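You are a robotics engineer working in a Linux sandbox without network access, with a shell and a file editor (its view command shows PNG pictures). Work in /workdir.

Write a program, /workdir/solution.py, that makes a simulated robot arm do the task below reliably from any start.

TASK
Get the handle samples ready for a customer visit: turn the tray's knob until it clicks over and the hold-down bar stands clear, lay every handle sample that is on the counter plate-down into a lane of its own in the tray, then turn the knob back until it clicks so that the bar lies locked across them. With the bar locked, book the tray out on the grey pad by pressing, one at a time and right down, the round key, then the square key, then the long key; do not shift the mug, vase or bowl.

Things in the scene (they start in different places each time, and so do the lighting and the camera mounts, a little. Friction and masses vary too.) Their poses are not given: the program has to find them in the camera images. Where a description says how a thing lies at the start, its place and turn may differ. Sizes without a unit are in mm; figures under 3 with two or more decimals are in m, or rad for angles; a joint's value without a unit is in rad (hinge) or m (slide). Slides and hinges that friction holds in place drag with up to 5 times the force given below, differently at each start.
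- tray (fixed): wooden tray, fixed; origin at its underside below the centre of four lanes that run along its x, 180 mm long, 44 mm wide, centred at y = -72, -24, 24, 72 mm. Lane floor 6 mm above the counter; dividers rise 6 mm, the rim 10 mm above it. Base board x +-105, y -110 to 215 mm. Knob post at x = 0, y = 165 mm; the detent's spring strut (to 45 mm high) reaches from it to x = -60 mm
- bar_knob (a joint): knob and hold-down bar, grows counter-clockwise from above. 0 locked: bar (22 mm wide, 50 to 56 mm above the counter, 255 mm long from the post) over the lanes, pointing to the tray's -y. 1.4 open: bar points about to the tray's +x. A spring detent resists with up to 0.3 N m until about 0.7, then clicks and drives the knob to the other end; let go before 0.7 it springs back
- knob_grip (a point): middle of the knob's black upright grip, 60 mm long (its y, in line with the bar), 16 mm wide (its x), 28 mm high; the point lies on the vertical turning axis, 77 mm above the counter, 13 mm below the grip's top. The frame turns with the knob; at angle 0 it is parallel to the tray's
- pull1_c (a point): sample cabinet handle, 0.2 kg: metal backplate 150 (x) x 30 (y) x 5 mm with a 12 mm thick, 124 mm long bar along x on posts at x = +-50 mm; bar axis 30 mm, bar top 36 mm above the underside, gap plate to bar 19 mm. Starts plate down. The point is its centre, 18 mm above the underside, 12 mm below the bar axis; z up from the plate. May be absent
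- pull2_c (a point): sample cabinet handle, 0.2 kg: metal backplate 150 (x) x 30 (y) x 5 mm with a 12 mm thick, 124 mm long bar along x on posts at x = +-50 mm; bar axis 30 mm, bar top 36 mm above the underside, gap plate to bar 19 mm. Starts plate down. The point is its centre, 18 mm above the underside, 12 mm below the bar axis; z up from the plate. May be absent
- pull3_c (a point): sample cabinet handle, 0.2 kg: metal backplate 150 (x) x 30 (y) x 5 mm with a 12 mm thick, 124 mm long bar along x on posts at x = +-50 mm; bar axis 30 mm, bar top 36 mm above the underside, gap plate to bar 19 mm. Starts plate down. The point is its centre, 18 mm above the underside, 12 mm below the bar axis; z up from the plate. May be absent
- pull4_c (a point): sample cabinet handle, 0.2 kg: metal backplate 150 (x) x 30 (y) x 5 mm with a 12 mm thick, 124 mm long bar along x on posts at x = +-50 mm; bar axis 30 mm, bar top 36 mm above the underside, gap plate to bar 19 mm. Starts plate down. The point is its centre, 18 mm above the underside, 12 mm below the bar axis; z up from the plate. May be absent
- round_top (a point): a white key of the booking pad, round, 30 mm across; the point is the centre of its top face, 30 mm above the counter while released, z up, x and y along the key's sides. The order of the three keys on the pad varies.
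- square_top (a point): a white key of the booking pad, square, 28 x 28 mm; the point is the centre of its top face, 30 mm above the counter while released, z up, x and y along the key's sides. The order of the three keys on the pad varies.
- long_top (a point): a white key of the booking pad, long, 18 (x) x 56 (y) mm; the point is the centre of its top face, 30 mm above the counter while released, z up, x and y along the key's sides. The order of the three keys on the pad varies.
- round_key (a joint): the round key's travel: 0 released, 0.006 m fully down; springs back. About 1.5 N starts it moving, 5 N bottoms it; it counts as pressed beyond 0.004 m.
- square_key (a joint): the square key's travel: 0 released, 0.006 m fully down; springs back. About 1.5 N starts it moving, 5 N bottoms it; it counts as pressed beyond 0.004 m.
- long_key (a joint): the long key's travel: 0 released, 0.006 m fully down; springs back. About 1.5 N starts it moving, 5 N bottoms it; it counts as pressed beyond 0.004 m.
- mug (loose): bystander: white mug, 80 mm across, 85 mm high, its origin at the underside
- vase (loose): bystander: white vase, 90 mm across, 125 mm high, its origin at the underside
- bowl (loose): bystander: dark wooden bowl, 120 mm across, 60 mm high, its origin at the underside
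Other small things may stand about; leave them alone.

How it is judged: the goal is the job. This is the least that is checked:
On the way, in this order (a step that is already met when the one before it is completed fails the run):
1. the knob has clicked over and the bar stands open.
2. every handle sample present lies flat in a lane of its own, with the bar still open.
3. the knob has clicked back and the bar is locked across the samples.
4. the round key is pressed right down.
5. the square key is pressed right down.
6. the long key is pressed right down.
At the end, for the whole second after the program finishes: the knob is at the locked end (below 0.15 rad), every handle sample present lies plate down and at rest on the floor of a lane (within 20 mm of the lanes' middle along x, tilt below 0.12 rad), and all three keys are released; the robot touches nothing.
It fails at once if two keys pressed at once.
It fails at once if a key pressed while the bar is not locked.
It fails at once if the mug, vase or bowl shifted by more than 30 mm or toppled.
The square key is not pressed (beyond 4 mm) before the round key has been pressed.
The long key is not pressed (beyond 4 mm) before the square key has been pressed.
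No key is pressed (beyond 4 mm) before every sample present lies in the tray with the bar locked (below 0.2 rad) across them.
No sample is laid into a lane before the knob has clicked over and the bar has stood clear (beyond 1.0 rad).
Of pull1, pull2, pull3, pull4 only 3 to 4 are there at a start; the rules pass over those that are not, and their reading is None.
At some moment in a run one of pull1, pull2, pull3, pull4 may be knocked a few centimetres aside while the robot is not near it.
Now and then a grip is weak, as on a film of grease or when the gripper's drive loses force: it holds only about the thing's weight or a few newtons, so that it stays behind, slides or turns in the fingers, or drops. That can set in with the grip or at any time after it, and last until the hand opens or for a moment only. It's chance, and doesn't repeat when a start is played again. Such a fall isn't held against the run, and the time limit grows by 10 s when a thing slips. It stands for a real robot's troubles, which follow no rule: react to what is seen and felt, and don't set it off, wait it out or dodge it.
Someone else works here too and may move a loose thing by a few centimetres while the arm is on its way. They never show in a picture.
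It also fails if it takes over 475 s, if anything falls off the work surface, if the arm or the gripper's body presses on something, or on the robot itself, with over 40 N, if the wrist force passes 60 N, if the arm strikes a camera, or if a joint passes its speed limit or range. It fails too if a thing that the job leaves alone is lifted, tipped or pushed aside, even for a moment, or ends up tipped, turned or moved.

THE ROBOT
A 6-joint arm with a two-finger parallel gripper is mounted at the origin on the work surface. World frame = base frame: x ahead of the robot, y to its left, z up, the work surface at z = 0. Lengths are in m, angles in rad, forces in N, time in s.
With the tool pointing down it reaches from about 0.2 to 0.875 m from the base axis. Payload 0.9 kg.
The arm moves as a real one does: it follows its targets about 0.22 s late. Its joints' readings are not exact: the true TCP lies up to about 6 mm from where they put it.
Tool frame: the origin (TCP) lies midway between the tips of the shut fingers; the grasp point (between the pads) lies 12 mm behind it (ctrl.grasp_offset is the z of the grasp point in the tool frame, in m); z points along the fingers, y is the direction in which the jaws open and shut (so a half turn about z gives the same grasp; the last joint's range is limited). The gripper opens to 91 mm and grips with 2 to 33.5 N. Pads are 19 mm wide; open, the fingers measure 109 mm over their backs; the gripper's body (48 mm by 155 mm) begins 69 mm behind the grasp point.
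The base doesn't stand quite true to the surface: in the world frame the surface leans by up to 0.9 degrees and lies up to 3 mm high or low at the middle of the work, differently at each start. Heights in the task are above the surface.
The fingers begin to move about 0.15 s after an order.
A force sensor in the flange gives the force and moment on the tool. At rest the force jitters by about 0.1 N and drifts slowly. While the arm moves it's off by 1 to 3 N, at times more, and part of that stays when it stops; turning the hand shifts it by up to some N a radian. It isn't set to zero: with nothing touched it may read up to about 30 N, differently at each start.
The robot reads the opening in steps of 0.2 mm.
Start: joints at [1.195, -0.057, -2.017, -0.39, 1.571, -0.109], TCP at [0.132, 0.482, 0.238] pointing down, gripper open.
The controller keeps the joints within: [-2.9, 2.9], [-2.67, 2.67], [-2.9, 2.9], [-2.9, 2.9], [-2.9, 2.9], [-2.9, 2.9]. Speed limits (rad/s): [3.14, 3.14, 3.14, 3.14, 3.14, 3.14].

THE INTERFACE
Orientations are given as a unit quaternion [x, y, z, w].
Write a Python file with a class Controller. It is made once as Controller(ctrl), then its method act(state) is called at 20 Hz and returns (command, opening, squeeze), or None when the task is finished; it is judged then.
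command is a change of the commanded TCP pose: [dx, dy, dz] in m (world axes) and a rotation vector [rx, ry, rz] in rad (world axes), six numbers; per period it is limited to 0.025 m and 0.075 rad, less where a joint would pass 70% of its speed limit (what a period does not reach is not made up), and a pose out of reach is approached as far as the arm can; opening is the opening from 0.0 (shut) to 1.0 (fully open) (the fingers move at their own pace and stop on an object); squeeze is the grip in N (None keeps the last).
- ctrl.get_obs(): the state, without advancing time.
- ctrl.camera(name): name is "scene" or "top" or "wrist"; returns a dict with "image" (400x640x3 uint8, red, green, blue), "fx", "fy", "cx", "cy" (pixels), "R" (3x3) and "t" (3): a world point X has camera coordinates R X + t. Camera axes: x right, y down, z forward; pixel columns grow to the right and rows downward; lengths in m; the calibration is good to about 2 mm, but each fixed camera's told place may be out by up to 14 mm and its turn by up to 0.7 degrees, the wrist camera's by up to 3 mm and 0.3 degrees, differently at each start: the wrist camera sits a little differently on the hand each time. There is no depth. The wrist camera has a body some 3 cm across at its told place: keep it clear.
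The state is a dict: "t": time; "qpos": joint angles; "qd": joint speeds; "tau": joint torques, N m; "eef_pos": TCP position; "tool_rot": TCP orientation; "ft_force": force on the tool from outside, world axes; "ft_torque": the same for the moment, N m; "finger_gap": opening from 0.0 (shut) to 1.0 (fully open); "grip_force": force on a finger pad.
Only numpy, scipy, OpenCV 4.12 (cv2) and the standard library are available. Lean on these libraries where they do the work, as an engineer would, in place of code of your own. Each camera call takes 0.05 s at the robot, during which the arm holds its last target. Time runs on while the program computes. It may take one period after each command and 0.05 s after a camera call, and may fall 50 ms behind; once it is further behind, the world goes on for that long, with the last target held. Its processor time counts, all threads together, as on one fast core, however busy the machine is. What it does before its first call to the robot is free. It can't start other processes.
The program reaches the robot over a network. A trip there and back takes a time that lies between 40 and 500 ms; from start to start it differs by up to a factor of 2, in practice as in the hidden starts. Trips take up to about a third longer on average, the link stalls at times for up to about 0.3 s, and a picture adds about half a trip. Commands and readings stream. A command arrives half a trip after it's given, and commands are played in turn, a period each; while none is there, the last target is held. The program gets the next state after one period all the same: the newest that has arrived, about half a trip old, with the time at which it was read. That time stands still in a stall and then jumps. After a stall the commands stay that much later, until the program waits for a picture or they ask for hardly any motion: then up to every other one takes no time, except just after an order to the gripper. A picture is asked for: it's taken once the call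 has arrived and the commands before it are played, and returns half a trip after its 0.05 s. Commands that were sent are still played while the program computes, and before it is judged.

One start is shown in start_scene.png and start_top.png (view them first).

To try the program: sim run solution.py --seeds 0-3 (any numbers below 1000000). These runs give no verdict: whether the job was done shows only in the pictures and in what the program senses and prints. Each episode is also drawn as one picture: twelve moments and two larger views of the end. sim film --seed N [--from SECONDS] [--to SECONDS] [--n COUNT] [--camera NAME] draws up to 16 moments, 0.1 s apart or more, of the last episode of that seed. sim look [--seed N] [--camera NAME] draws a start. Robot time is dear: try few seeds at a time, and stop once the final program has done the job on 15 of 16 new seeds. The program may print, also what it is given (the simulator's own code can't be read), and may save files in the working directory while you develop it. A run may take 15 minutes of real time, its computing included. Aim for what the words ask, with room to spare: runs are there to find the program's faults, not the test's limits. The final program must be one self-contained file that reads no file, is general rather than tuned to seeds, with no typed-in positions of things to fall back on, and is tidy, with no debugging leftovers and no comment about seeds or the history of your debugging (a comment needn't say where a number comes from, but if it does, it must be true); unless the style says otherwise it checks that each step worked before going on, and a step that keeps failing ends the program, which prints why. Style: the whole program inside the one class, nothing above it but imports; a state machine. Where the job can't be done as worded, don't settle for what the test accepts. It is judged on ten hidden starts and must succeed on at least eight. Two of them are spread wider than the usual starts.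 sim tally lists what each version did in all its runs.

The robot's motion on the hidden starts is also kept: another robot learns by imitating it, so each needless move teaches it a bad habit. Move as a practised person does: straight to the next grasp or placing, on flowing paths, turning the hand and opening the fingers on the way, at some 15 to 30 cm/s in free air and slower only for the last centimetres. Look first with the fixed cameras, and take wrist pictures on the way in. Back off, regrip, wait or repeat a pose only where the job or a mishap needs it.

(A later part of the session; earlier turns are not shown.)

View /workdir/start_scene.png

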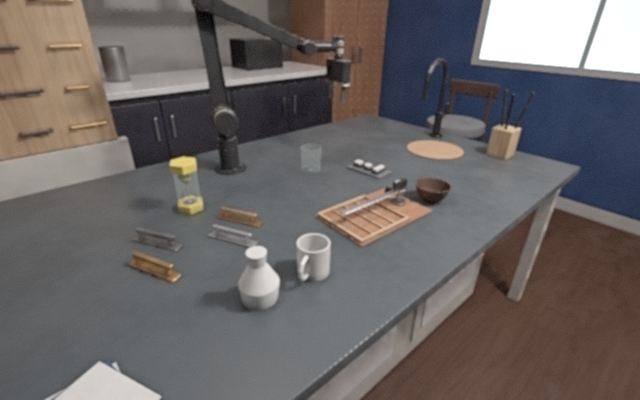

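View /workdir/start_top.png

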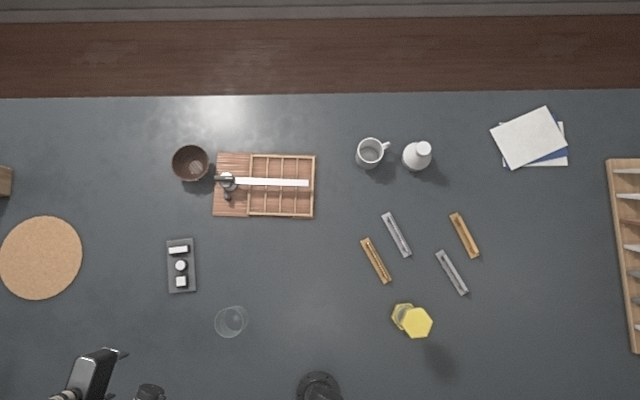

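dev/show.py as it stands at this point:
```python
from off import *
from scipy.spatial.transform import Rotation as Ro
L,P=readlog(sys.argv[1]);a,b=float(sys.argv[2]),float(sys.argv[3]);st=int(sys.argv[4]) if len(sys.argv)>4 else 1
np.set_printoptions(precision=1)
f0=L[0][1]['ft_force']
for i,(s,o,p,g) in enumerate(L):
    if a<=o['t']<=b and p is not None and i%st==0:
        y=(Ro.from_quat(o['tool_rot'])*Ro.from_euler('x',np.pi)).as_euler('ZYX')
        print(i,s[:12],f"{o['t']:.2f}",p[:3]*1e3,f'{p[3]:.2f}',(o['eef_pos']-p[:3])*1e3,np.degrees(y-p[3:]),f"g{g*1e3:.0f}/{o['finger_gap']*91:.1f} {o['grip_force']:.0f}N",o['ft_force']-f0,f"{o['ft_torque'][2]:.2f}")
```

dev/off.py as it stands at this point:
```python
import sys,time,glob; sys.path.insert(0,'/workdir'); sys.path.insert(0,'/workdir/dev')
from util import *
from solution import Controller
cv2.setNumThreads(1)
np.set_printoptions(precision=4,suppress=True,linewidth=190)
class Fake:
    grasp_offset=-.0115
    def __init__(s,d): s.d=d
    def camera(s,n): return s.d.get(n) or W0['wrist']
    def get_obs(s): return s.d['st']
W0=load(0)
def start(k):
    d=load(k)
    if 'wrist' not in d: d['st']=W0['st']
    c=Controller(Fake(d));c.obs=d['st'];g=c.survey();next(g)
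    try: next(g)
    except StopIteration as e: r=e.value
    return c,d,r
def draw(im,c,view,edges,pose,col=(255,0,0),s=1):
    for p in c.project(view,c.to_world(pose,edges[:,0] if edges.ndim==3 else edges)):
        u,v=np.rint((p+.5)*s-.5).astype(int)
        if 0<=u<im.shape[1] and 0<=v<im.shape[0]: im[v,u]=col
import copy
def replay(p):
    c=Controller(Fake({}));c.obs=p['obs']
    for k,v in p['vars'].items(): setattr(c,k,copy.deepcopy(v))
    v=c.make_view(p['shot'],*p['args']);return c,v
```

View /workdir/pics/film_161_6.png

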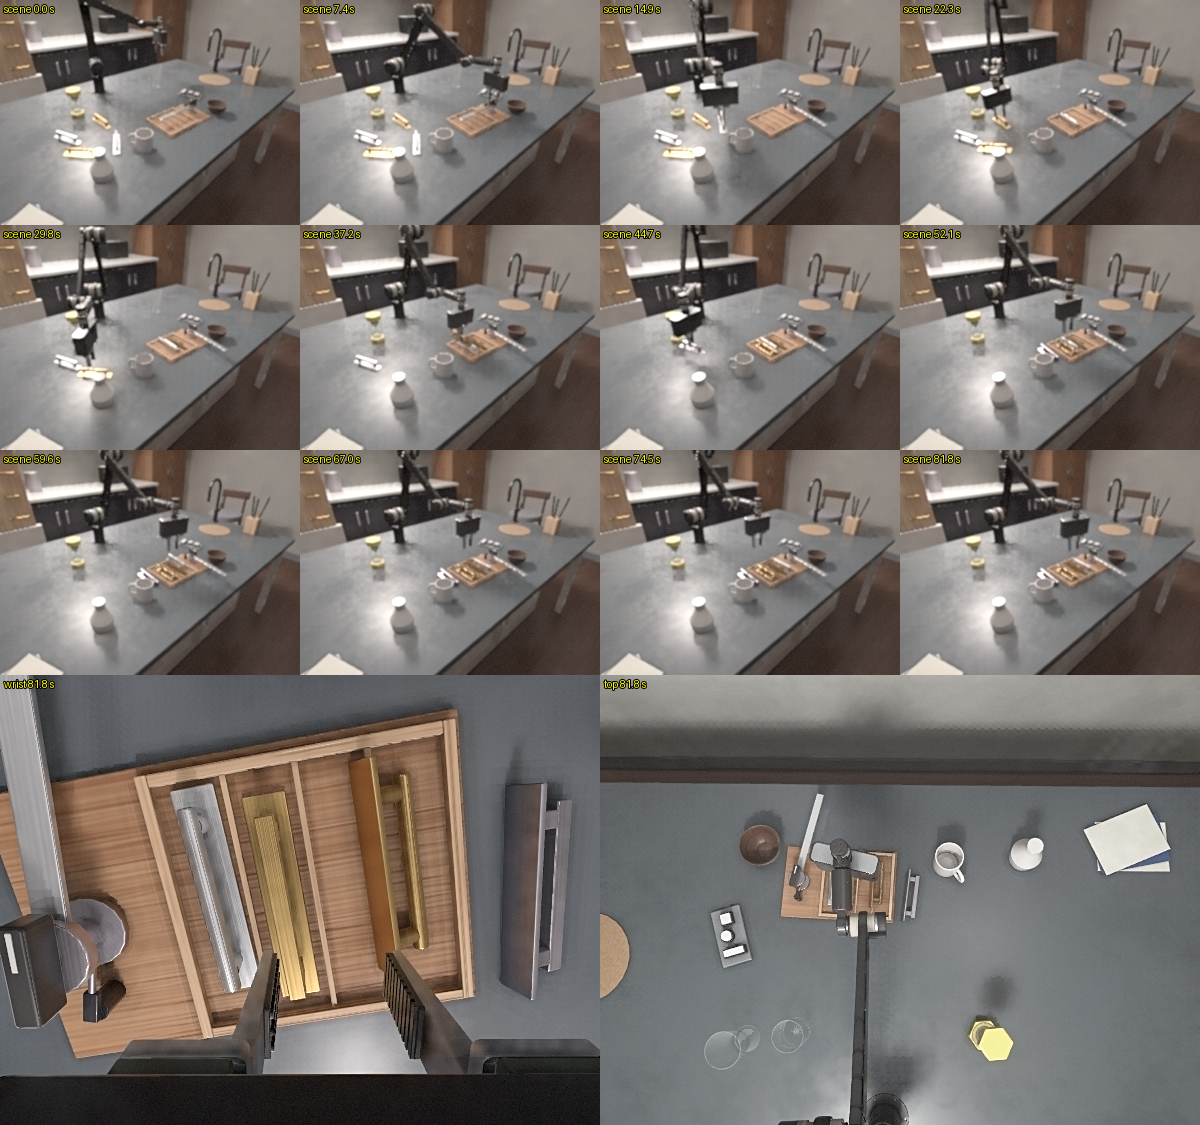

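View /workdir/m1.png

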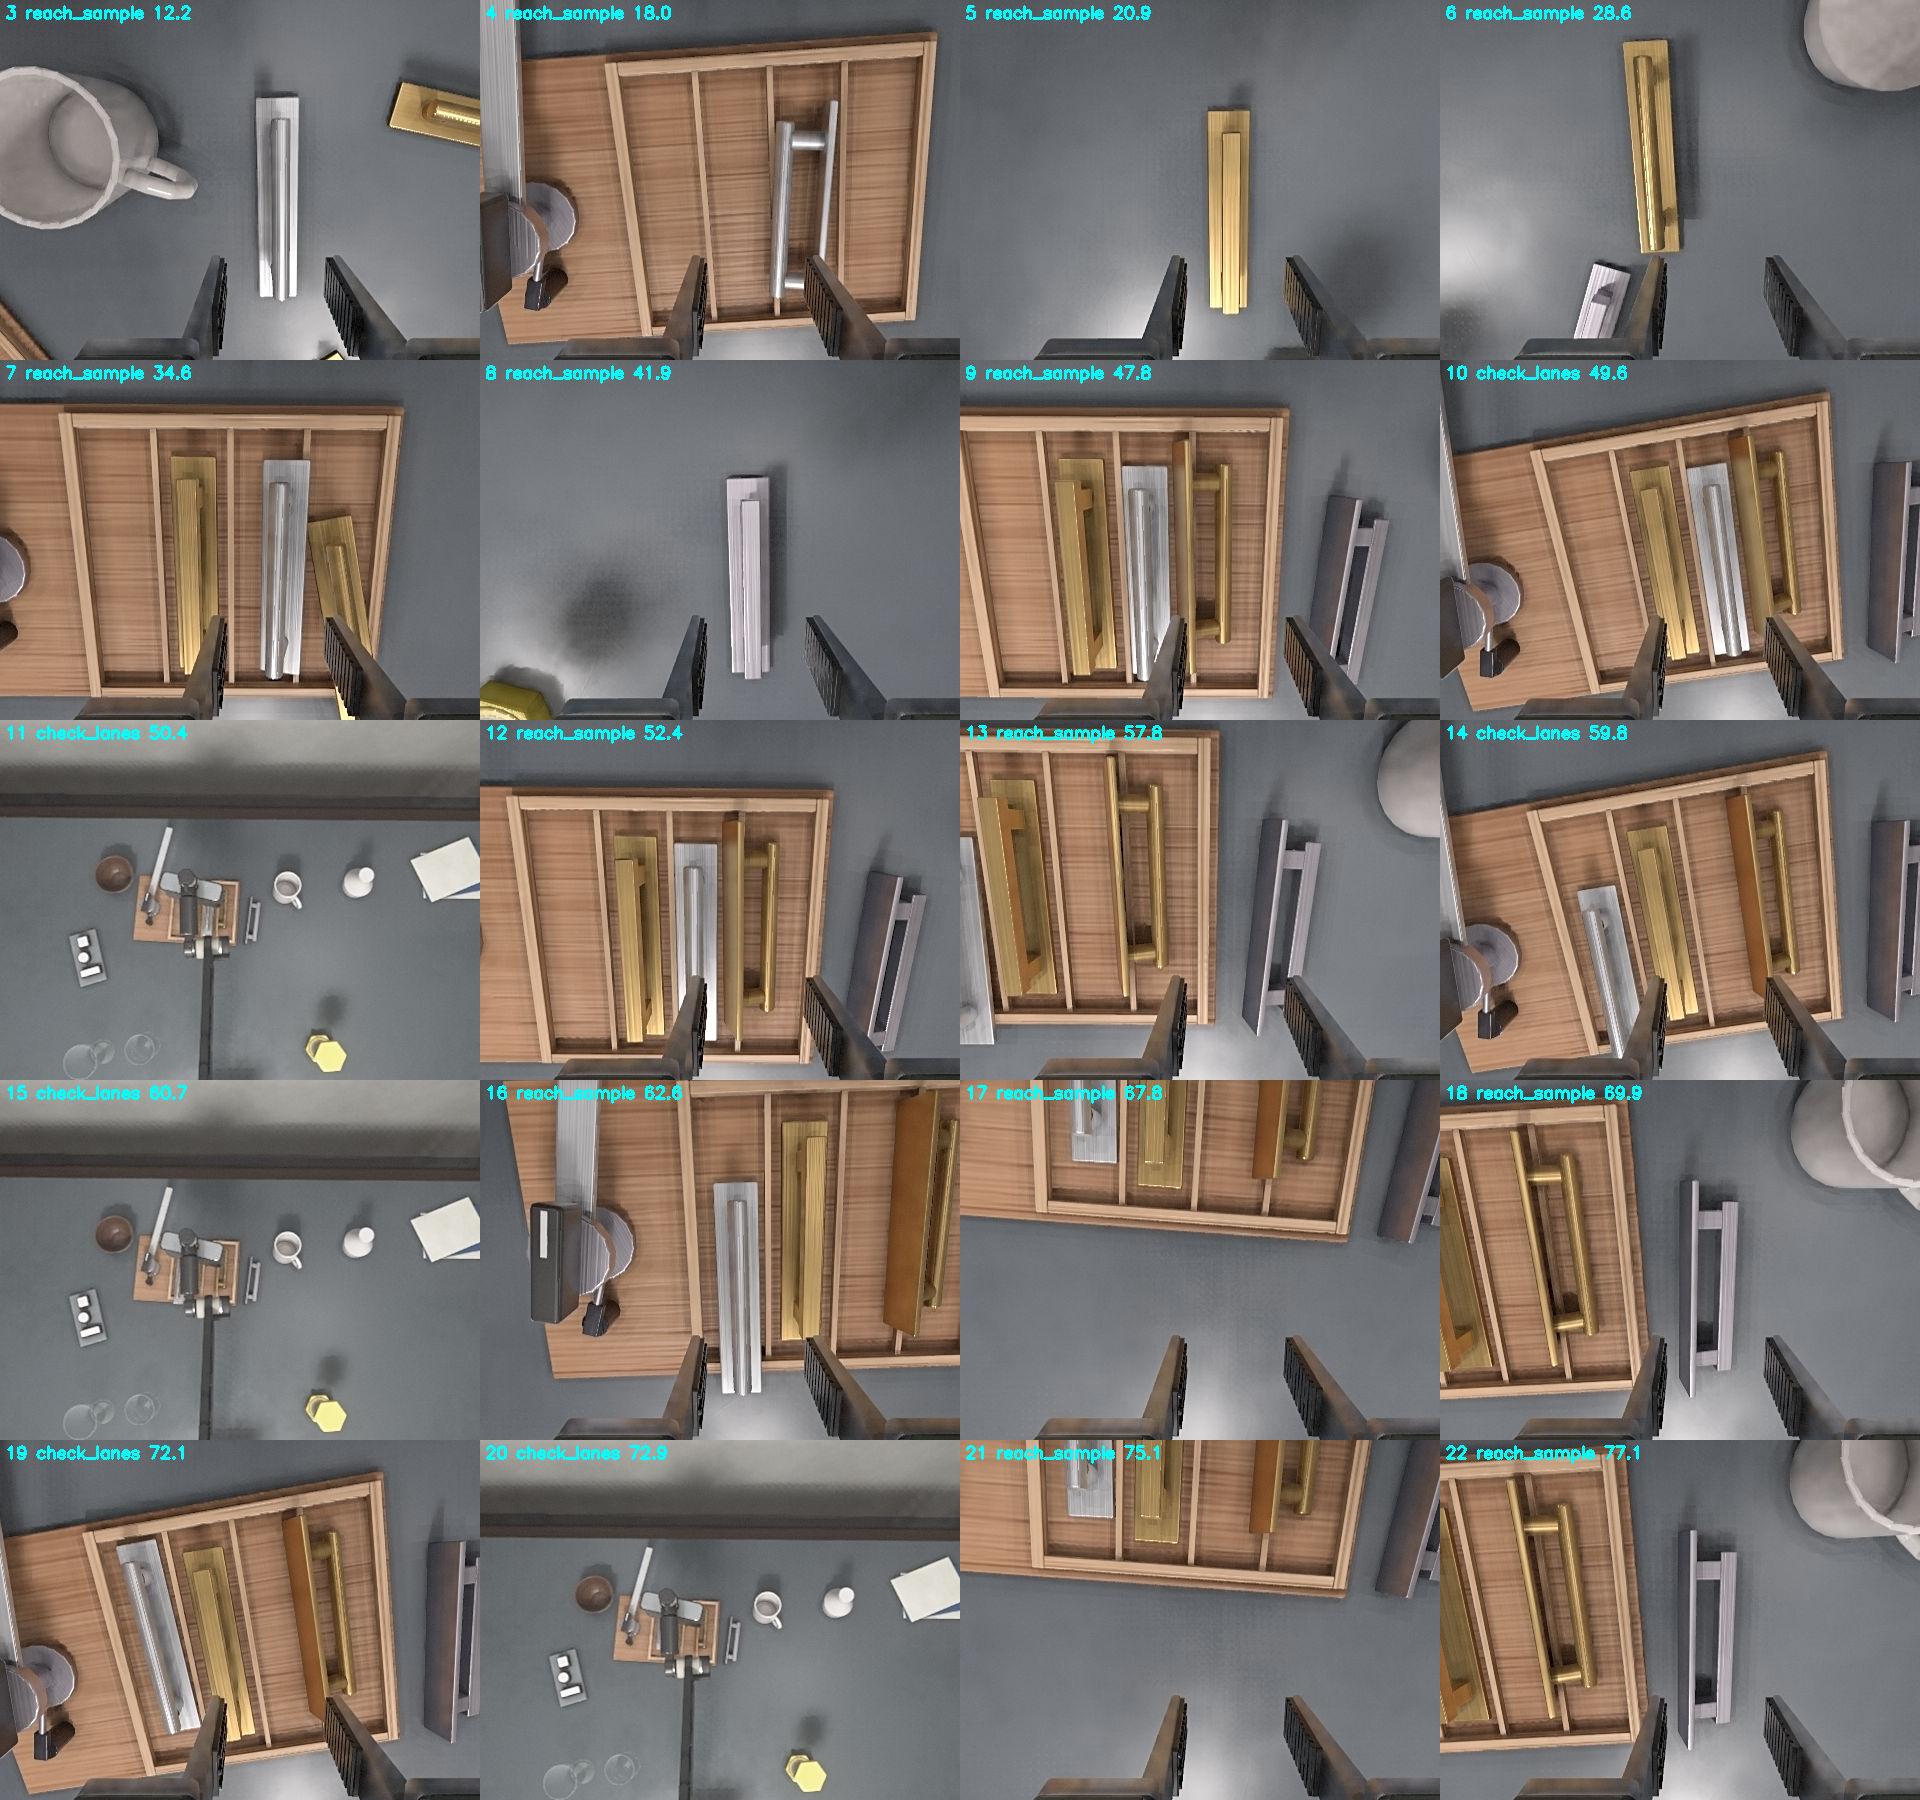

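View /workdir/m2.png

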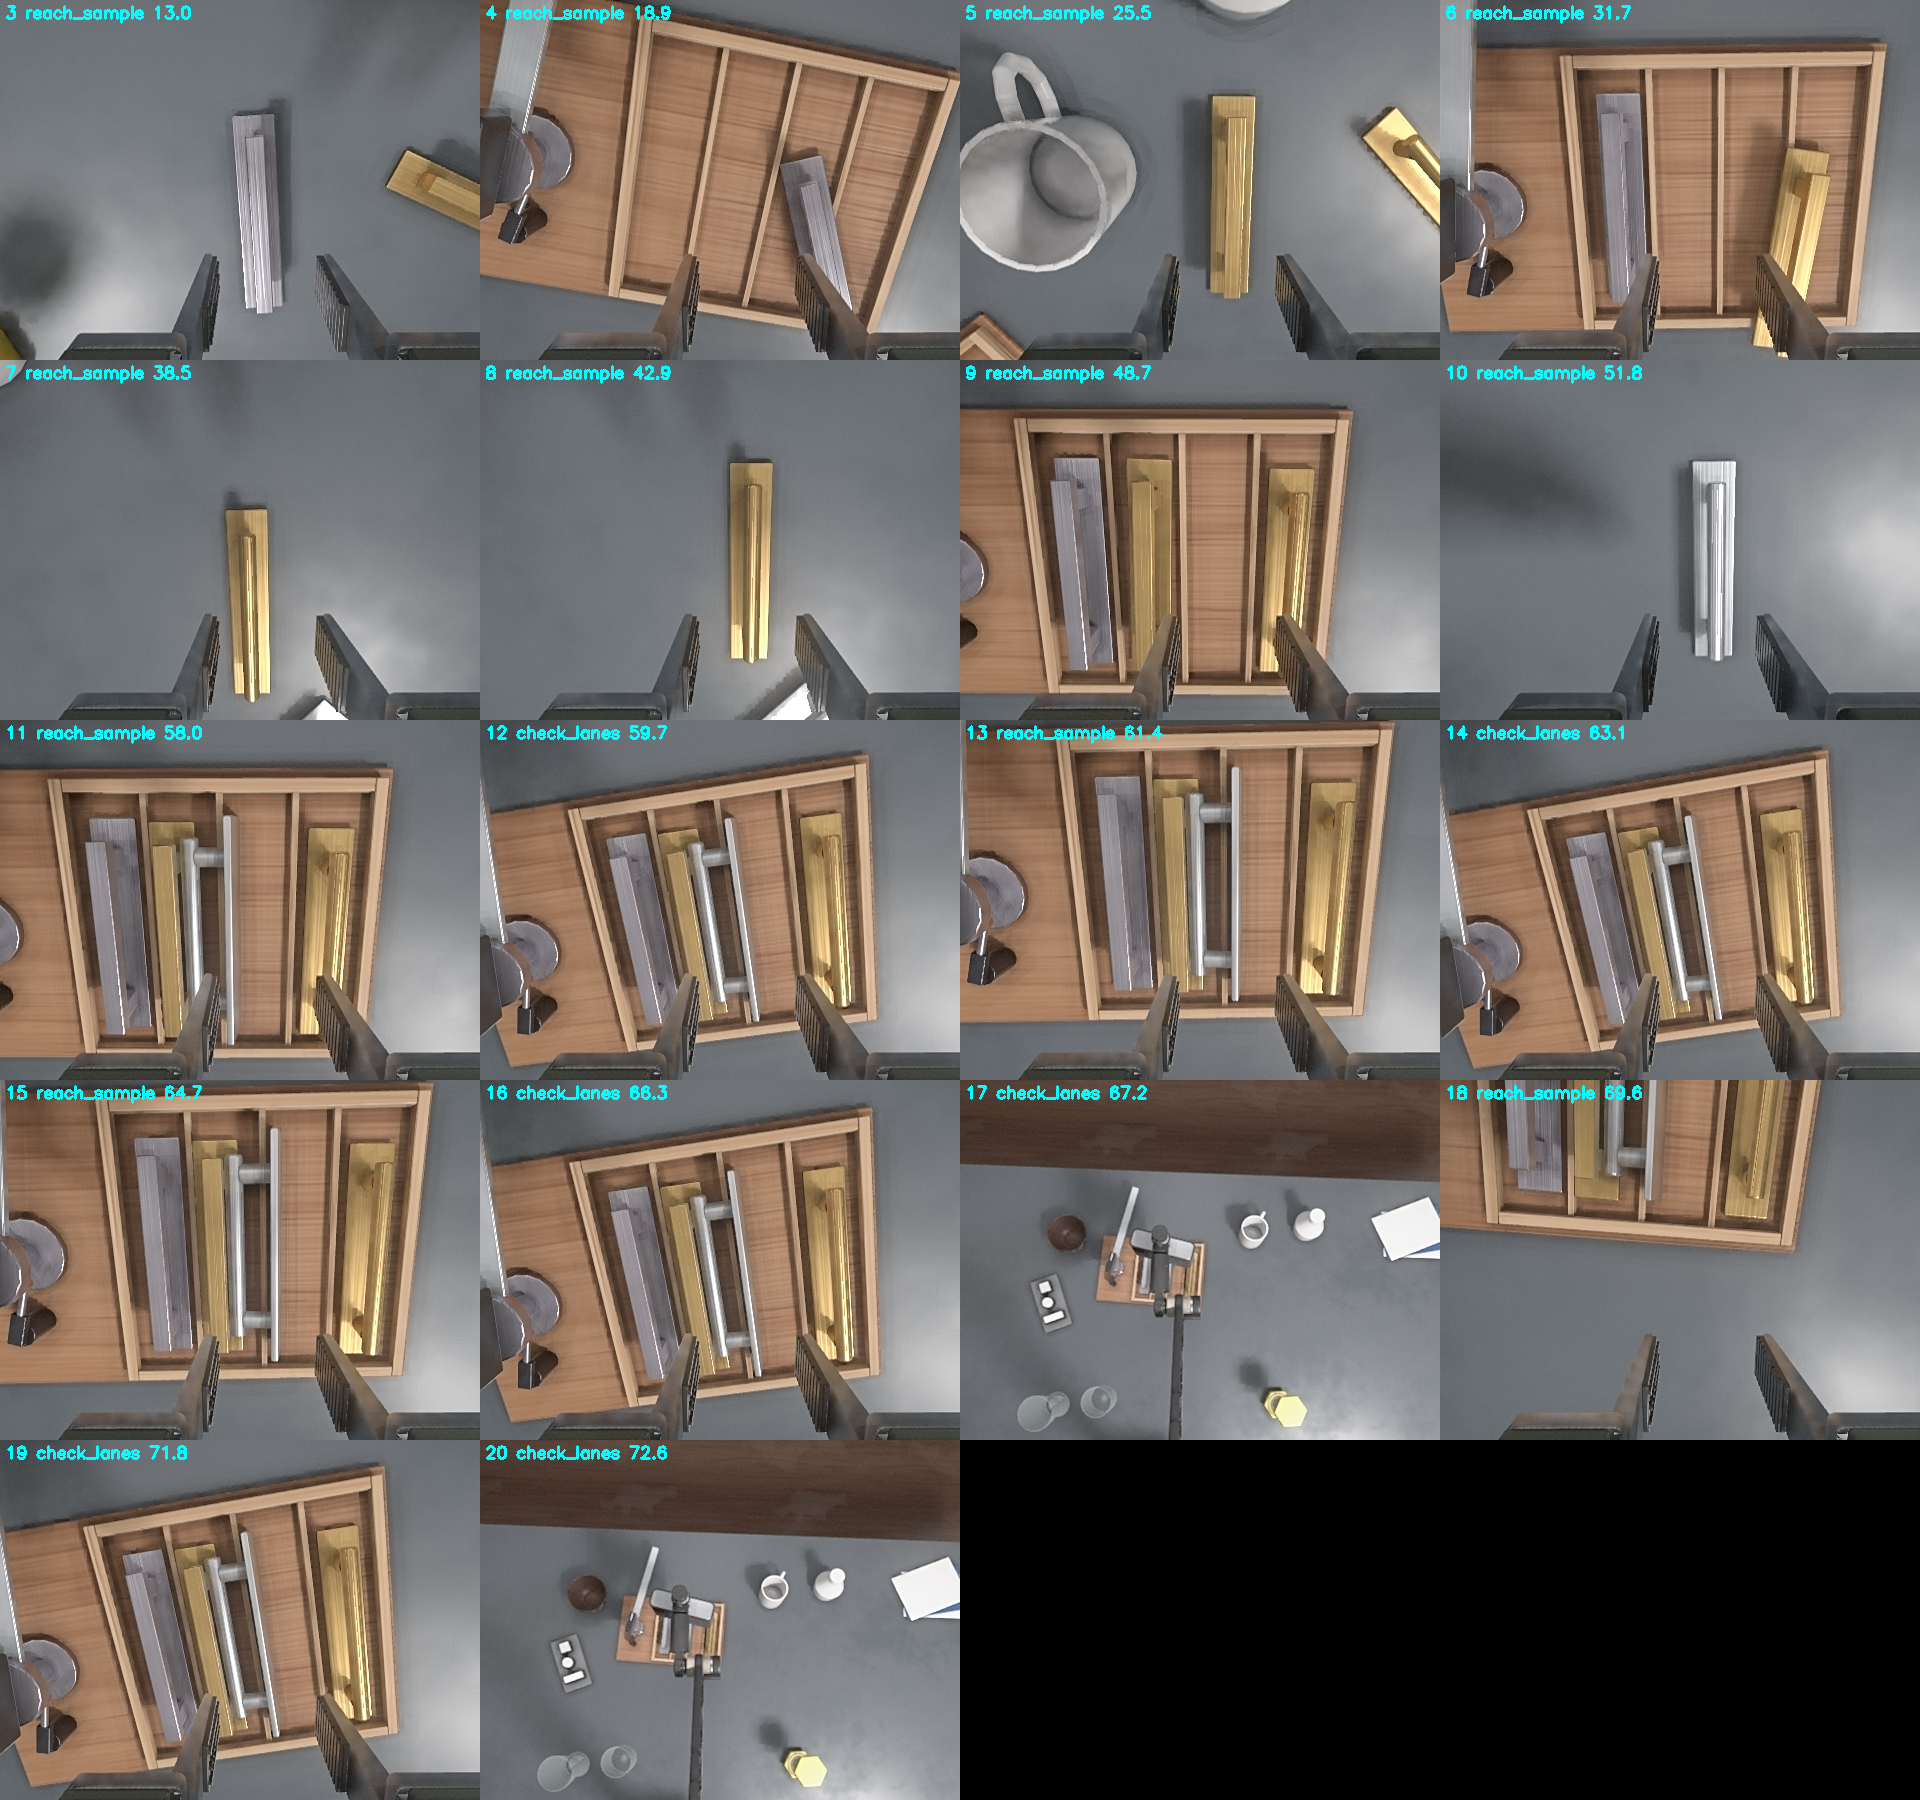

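```bash
cd /workdir/dev && python3 show.py d95 39.3 41.6 1 | cut -c1-150; cat > t_g.py <<'P'
from off import *
import itertools
for k in sys.argv[1:]:
    L,P=readlog(k);print(k,end=': ')
    G=np.array([(r[1]['t'],r[1]['finger_gap']*91,r[1]['grip_force']) for r in L])
    m=(G[:,1]>8)&(G[:,1]<20)&(G[:,2]>.3)
    for v,g in itertools.groupby(range(len(G)),lambda i:m[i]):
        g=list(g)
        if v and len(g)>5: h=G[g[3:-2]];print(f"[{h[0,0]:.0f}s gap {h[:,1].min():.1f}-{h[:,1].max():.1f} F {h[:,2].min():.0f}-{h[:,2].max():.0f}]",end=' ')
    print()
P
python3 t_g.py 0 3 6 11 119 110 118 129 d6 d95
```

```text
654 pick_sample 39.36 [ 553.4 -376.3   31.2] 0.08 [ 28.7 -13.1  87.6] [-1.5 -0.   0. ] g42/42.0 0N [ 1.9 -0.7 -0.8] 0.16
655 pick_sample 39.41 [ 553.4 -376.3   28.3] 0.08 [ 25.7 -11.5  86.8] [-1.3 -0.1  0.1] g42/42.0 0N [ 2.3 -0.9  0.6] 0.18
656 pick_sample 39.46 [ 553.4 -376.3   26.8] 0.08 [22.1 -9.7 83.6] [-1.1 -0.1  0.1] g42/42.0 0N [ 2.3 -0.7  0.7] 0.17
657 pick_sample 39.50 [ 553.4 -376.3   25.4] 0.08 [18.8 -8.2 79.8] [-0.9 -0.1  0.1] g42/42.0 0N [ 2.3 -1.1  0.3] 0.16
658 pick_sample 39.55 [ 553.4 -376.3   25.4] 0.08 [14.6 -6.5 72.8] [-0.7 -0.1  0. ] g0/42.0 0N [ 1.7 -1.3  1.5] 0.19
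659 pick_sample 39.60 [ 553.4 -376.3   25.4] 0.08 [10.9 -5.3 64.7] [-0.5 -0.1 -0.1] g0/42.0 0N [ 0.4 -1.8  0.9] 0.18
660 pick_sample 39.66 [ 553.4 -376.3   25.4] 0.08 [ 7.3 -3.7 54.2] [-0.4 -0.1 -0.1] g0/42.0 0N [ 1.1 -1.8 -0.3] 0.17
661 pick_sample 39.71 [ 553.4 -376.3   25.4] 0.08 [ 4.9 -2.6 45.7] [-0.3 -0.  -0. ] g0/42.0 0N [ 0.6 -1.  -0.5] 0.17
662 pick_sample 39.76 [ 553.4 -376.3   25.4] 0.08 [ 3.2 -1.7 38.7] [-0.2  0.   0. ] g0/42.0 0N [ 0.8 -1.   0.3] 0.16
663 pick_sample 39.81 [ 553.4 -376.3   25.4] 0.08 [ 2.3 -1.3 32.8] [-0.1 -0.  -0. ] g0/42.0 0N [ 1.5 -0.7 -0.1] 0.15
664 pick_sample 39.86 [ 553.4 -376.3   25.4] 0.08 [ 1.6 -1.  27.5] [-0.1 -0.  -0. ] g0/42.0 0N [ 1.8 -1.2 -0.6] 0.18
665 lay_sample 39.90 [ 553.4 -376.3   27.1] 0.08 [ 1.2 -0.8 21.8] [-0.1 -0.  -0. ] g0/42.0 0N [ 1.4 -1.5  0.3] 0.16
666 lay_sample 39.95 [ 553.4 -376.3   29.5] 0.08 [ 0.9 -0.6 15. ] [-0. -0. -0.] g0/42.0 0N [ 1.4 -1.5  0.1] 0.19
667 lay_sample 40.00 [ 553.4 -376.3   34.4] 0.08 [ 0.7 -0.5  6.3] [-0. -0. -0.] g0/42.0 0N [ 1.4 -1.3  0.2] 0.16
668 lay_sample 40.07 [ 553.4 -376.3   41.4] 0.08 [ 0.4 -0.3 -5.4] [-0. -0. -0.] g0/42.0 0N [ 1.6 -1.2  0.5] 0.16
669 lay_sample 40.12 [ 553.5 -375.7   50. ] 0.08 [  0.2  -0.9 -16.9] [-0. -0. -0.] g0/42.0 0N [ 1.9 -1.   0.9] 0.18
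670 lay_sample 40.17 [ 554.  -372.6   57.9] 0.08 [ -0.3  -3.9 -27.2] [ 0.1  0.  -0. ] g0/42.0 0N [ 1.8 -0.7  0.4] 0.17
671 lay_sample 40.22 [ 554.8 -366.5   64.6] 0.08 [ -1.2  -9.9 -35.7] [0.2 0.  0. ] g0/41.8 0N [ 1.9 -0.7  0.4] 0.14
672 lay_sample 40.27 [ 556.1 -357.3   70.3] 0.07 [ -2.5 -19.1 -42.6] [ 0.3  0.  -0. ] g0/37.8 0N [ 1.8 -0.3 -0. ] 0.14
673 lay_sample 40.32 [ 557.7 -345.3   74.6] 0.07 [ -4.2 -31.2 -47.6] [ 0.5 -0.  -0. ] g0/31.6 0N [ 1.4 -0.8  0.3] 0.15
674 lay_sample 40.37 [ 559.5 -332.2   77.2] 0.07 [ -6.  -44.3 -50.7] [ 0.7 -0.  -0. ] g0/24.8 0N [ 1.5 -1.1  0.1] 0.15
675 lay_sample 40.42 [ 561.4 -318.9   78.7] 0.06 [ -7.8 -57.5 -52.5] [ 0.9 -0.  -0. ] g0/17.4 0N [ 1.3 -1.2 -0.1] 0.16
676 lay_sample 40.47 [ 563.2 -305.6   79.4] 0.06 [ -9.6 -70.7 -53.4] [ 1.1 -0.   0. ] g0/11.5 13N [ 1.3 -1.2  0.6] 0.16
677 lay_sample 40.48 [ 565.1 -292.3   79.5] 0.05 [-11.4 -84.1 -53.5] [ 1.3 -0.  -0. ] g0/11.5 13N [ 1.1 -0.9  0.4] 0.16
678 lay_sample 40.48 [ 566.9 -279.    79.5] 0.05 [-13.3 -97.4 -53.5] [ 1.6 -0.  -0. ] g0/11.5 13N [ 1.1 -0.9  0.4] 0.16
679 lay_sample 40.52 [ 568.8 -265.6   79.5] 0.05 [ -15.1 -110.7  -53.5] [ 1.8 -0.  -0. ] g0/11.5 13N [ 1.1 -0.9  0.5] 0.16
680 lay_sample 40.58 [ 570.6 -252.3   79.5] 0.04 [ -17.  -124.1  -53.5] [ 2. -0. -0.] g0/11.5 13N [ 1.7 -1.2  0.4] 0.16
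681 lay_sample 40.62 [ 572.5 -239.    79.5] 0.04 [ -19.4 -137.   -53.4] [2.2 0.1 0.1] g0/11.5 13N [ 0.7 -1.6 -2.3] 0.16
682 lay_sample 40.67 [ 574.3 -225.6   79.5] 0.04 [ -21.8 -150.   -52. ] [2.4 0.2 0.2] g0/11.7 6N [ 1.7 -1.2 -1.4] 0.15
683 lay_sample 40.73 [ 576.1 -212.3   79.5] 0.03 [ -24.  -163.   -48.4] [2.6 0.2 0.2] g0/11.7 5N [ 1.8 -0.6 -1.4] 0.15
684 reach_sample 40.83 [ 576.1 -212.3   81.1] 0.03 [ -23.6 -162.3  -37.4] [2.5 0.1 0.1] g42/3.0 0N [ 1.1 -1.4  0.3] 0.17
685 reach_sample 40.88 [ 576.1 -212.3   83.3] 0.03 [ -22.7 -160.   -32.4] [2.4 0.  0. ] g42/1.1 0N [ 1.7 -2.3 -0.4] 0.18
686 reach_sample 40.98 [ 576.1 -212.3   87.9] 0.03 [ -19.8 -148.6  -23.6] [ 2.2 -0.1 -0.1] g42/0.5 0N [ 2.3 -2.3  1.1] 0.19
687 reach_sample 41.02 [ 576.1 -212.3   94.4] 0.03 [ -18.3 -139.4  -25.4] [ 2.1 -0.1 -0.1] g42/0.5 0N [ 2.2 -2.   1.7] 0.18
688 reach_sample 41.07 [ 576.  -213.5  101.6] 0.03 [ -16.8 -129.5  -29.6] [ 1.9 -0.1 -0.1] g42/0.5 0N [ 2.4 -2.1  1.4] 0.19
689 reach_sample 41.12 [ 575.4 -217.2  107.8] 0.03 [ -14.5 -114.3  -32.9] [ 1.7 -0.1 -0.1] g42/0.5 0N [ 0.3 -1.2  1.6] 0.17
690 reach_sample 41.17 [ 574.4 -224.   113.2] 0.03 [-11.9 -95.2 -36.5] [ 1.4 -0.1 -0.1] g42/0.5 0N [ 0.7 -2.   0.9] 0.18
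691 reach_sample 41.20 [ 573.  -233.7  117.5] 0.04 [ -9.4 -77.1 -40. ] [ 1.1 -0.  -0. ] g42/0.5 0N [ 1.  -1.2  0.7] 0.18
692 reach_sample 41.20 [ 571.3 -245.6  120.7] 0.04 [ -7.6 -65.2 -43.2] [ 1. -0. -0.] g42/0.5 0N [ 1.  -1.2  0.7] 0.18
693 reach_sample 41.23 [ 569.5 -258.3  122.6] 0.04 [ -4.6 -44.  -44.5] [ 0.6 -0.  -0. ] g42/0.5 0N [ 0.6 -1.2  0.7] 0.19
694 reach_sample 41.28 [ 567.6 -271.1  123.7] 0.05 [ -0.9 -18.2 -44.8] [ 0.2 -0.  -0. ] g42/0.5 0N [0.8 0.6 1.1] 0.15
695 reach_sample 41.33 [ 565.7 -283.9  124.2] 0.05 [  2.8   7.7 -44.9] [-0.2 -0.  -0. ] g42/0.5 0N [ 1.3 -1.1  0.6] 0.16
696 reach_sample 41.48 [ 563.9 -296.8  124.3] 0.05 [ 10.   57.8 -44.3] [-0.8  0.   0. ] g42/0.5 0N [ 2.7 -1.2 -0.8] 0.19
697 reach_sample 41.50 [ 562.  -309.6  124.3] 0.06 [ 13.4  77.6 -44. ] [-1.  -0.2  0.4] g42/0.5 0N [ 4.8  4.7 -0.7] 0.16
698 reach_sample 41.55 [ 560.2 -322.3  124.3] 0.06 [ 15.9  97.9 -43.2] [-1.2 -0.1  0.3] g42/2.9 0N [ 1.5  0.2 -1.2] 0.15
699 reach_sample 41.60 [ 558.5 -333.7  124.3] 0.06 [ 18.1 114.  -41.3] [-1.5 -0.1  0.2] g42/8.6 0N [ 1.7 -0.2 -0.6] 0.16
0: [9s gap 15.8-16.0 F 30-30] [16s gap 11.8-11.8 F 13-13] [26s gap 11.5-11.5 F 13-13] [34s gap 11.5-11.5 F 13-13] [43s gap 11.8-11.8 F 13-13] [50s gap 15.8-16.0 F 30-30] 
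3: [8s gap 16.0-16.1 F 30-30] [15s gap 11.5-11.5 F 13-13] [23s gap 11.8-12.0 F 13-13] [30s gap 11.5-11.5 F 13-13] [37s gap 16.0-16.1 F 30-31] 
6: [8s gap 15.8-15.8 F 30-30] [14s gap 11.5-11.5 F 13-13] [23s gap 11.8-11.8 F 13-13] [30s gap 11.5-11.5 F 13-13] [38s gap 11.8-11.8 F 13-13] [47s gap 11.5-12.9 F 13-19] [64s gap 11.5-15.6 F 12-26] [71s gap 11.8-12.0 F 13-13] [82s gap 11.3-11.5 F 13-28] [89s gap 8.5-10.9 F 12-19] [107s gap 13.4-17.1 F 10-12] 
11: [8s gap 15.8-16.0 F 30-30] [14s gap 11.8-11.8 F 13-13] [22s gap 11.5-11.5 F 13-13] [29s gap 11.5-11.5 F 13-13] [38s gap 11.8-11.8 F 13-13] [49s gap 15.8-16.0 F 30-30] 
119: [9s gap 16.0-16.0 F 30-30] [16s gap 11.5-11.5 F 13-13] [25s gap 11.8-11.8 F 13-13] [33s gap 11.8-11.8 F 13-13] [41s gap 11.5-11.5 F 13-13] [48s gap 16.0-16.0 F 30-30] 
110: [8s gap 15.8-16.0 F 30-30] [15s gap 11.8-11.8 F 13-13] [22s gap 11.5-11.5 F 13-13] [30s gap 11.8-12.0 F 13-13] [38s gap 15.8-16.0 F 30-30] 
118: [9s gap 15.8-16.0 F 30-30] [16s gap 11.8-11.8 F 13-13] [23s gap 11.5-11.5 F 13-13] [32s gap 11.5-11.5 F 13-13] [40s gap 11.8-11.8 F 13-13] [47s gap 15.8-15.8 F 30-30] 
129: [8s gap 15.8-16.0 F 30-30] [14s gap 11.5-11.5 F 13-13] [22s gap 11.8-11.8 F 13-13] [30s gap 11.5-11.5 F 13-13] [38s gap 11.8-12.0 F 13-13] [45s gap 15.8-16.0 F 30-30] 
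d6: [8s gap 15.8-15.8 F 30-30] [14s gap 11.5-11.5 F 13-13] [23s gap 11.8-11.8 F 13-13] [31s gap 11.5-11.5 F 13-13] [36s gap 10.7-18.5 F 9-18] [44s gap 11.8-11.8 F 13-13] [54s gap 11.5-11.5 F 13-13] [64s gap 10.7-10.7 F 13-13] 
d95: [8s gap 15.8-16.0 F 30-30] [15s gap 11.8-11.8 F 13-13] [21s gap 11.7-11.7 F 13-13] [28s gap 11.8-11.8 F 13-13] [34s gap 12.3-12.5 F 13-13] [41s gap 11.5-11.5 F 13-13] [45s gap 11.5-11.5 F 13-13] [54s gap 11.5-11.5 F 13-13]
```

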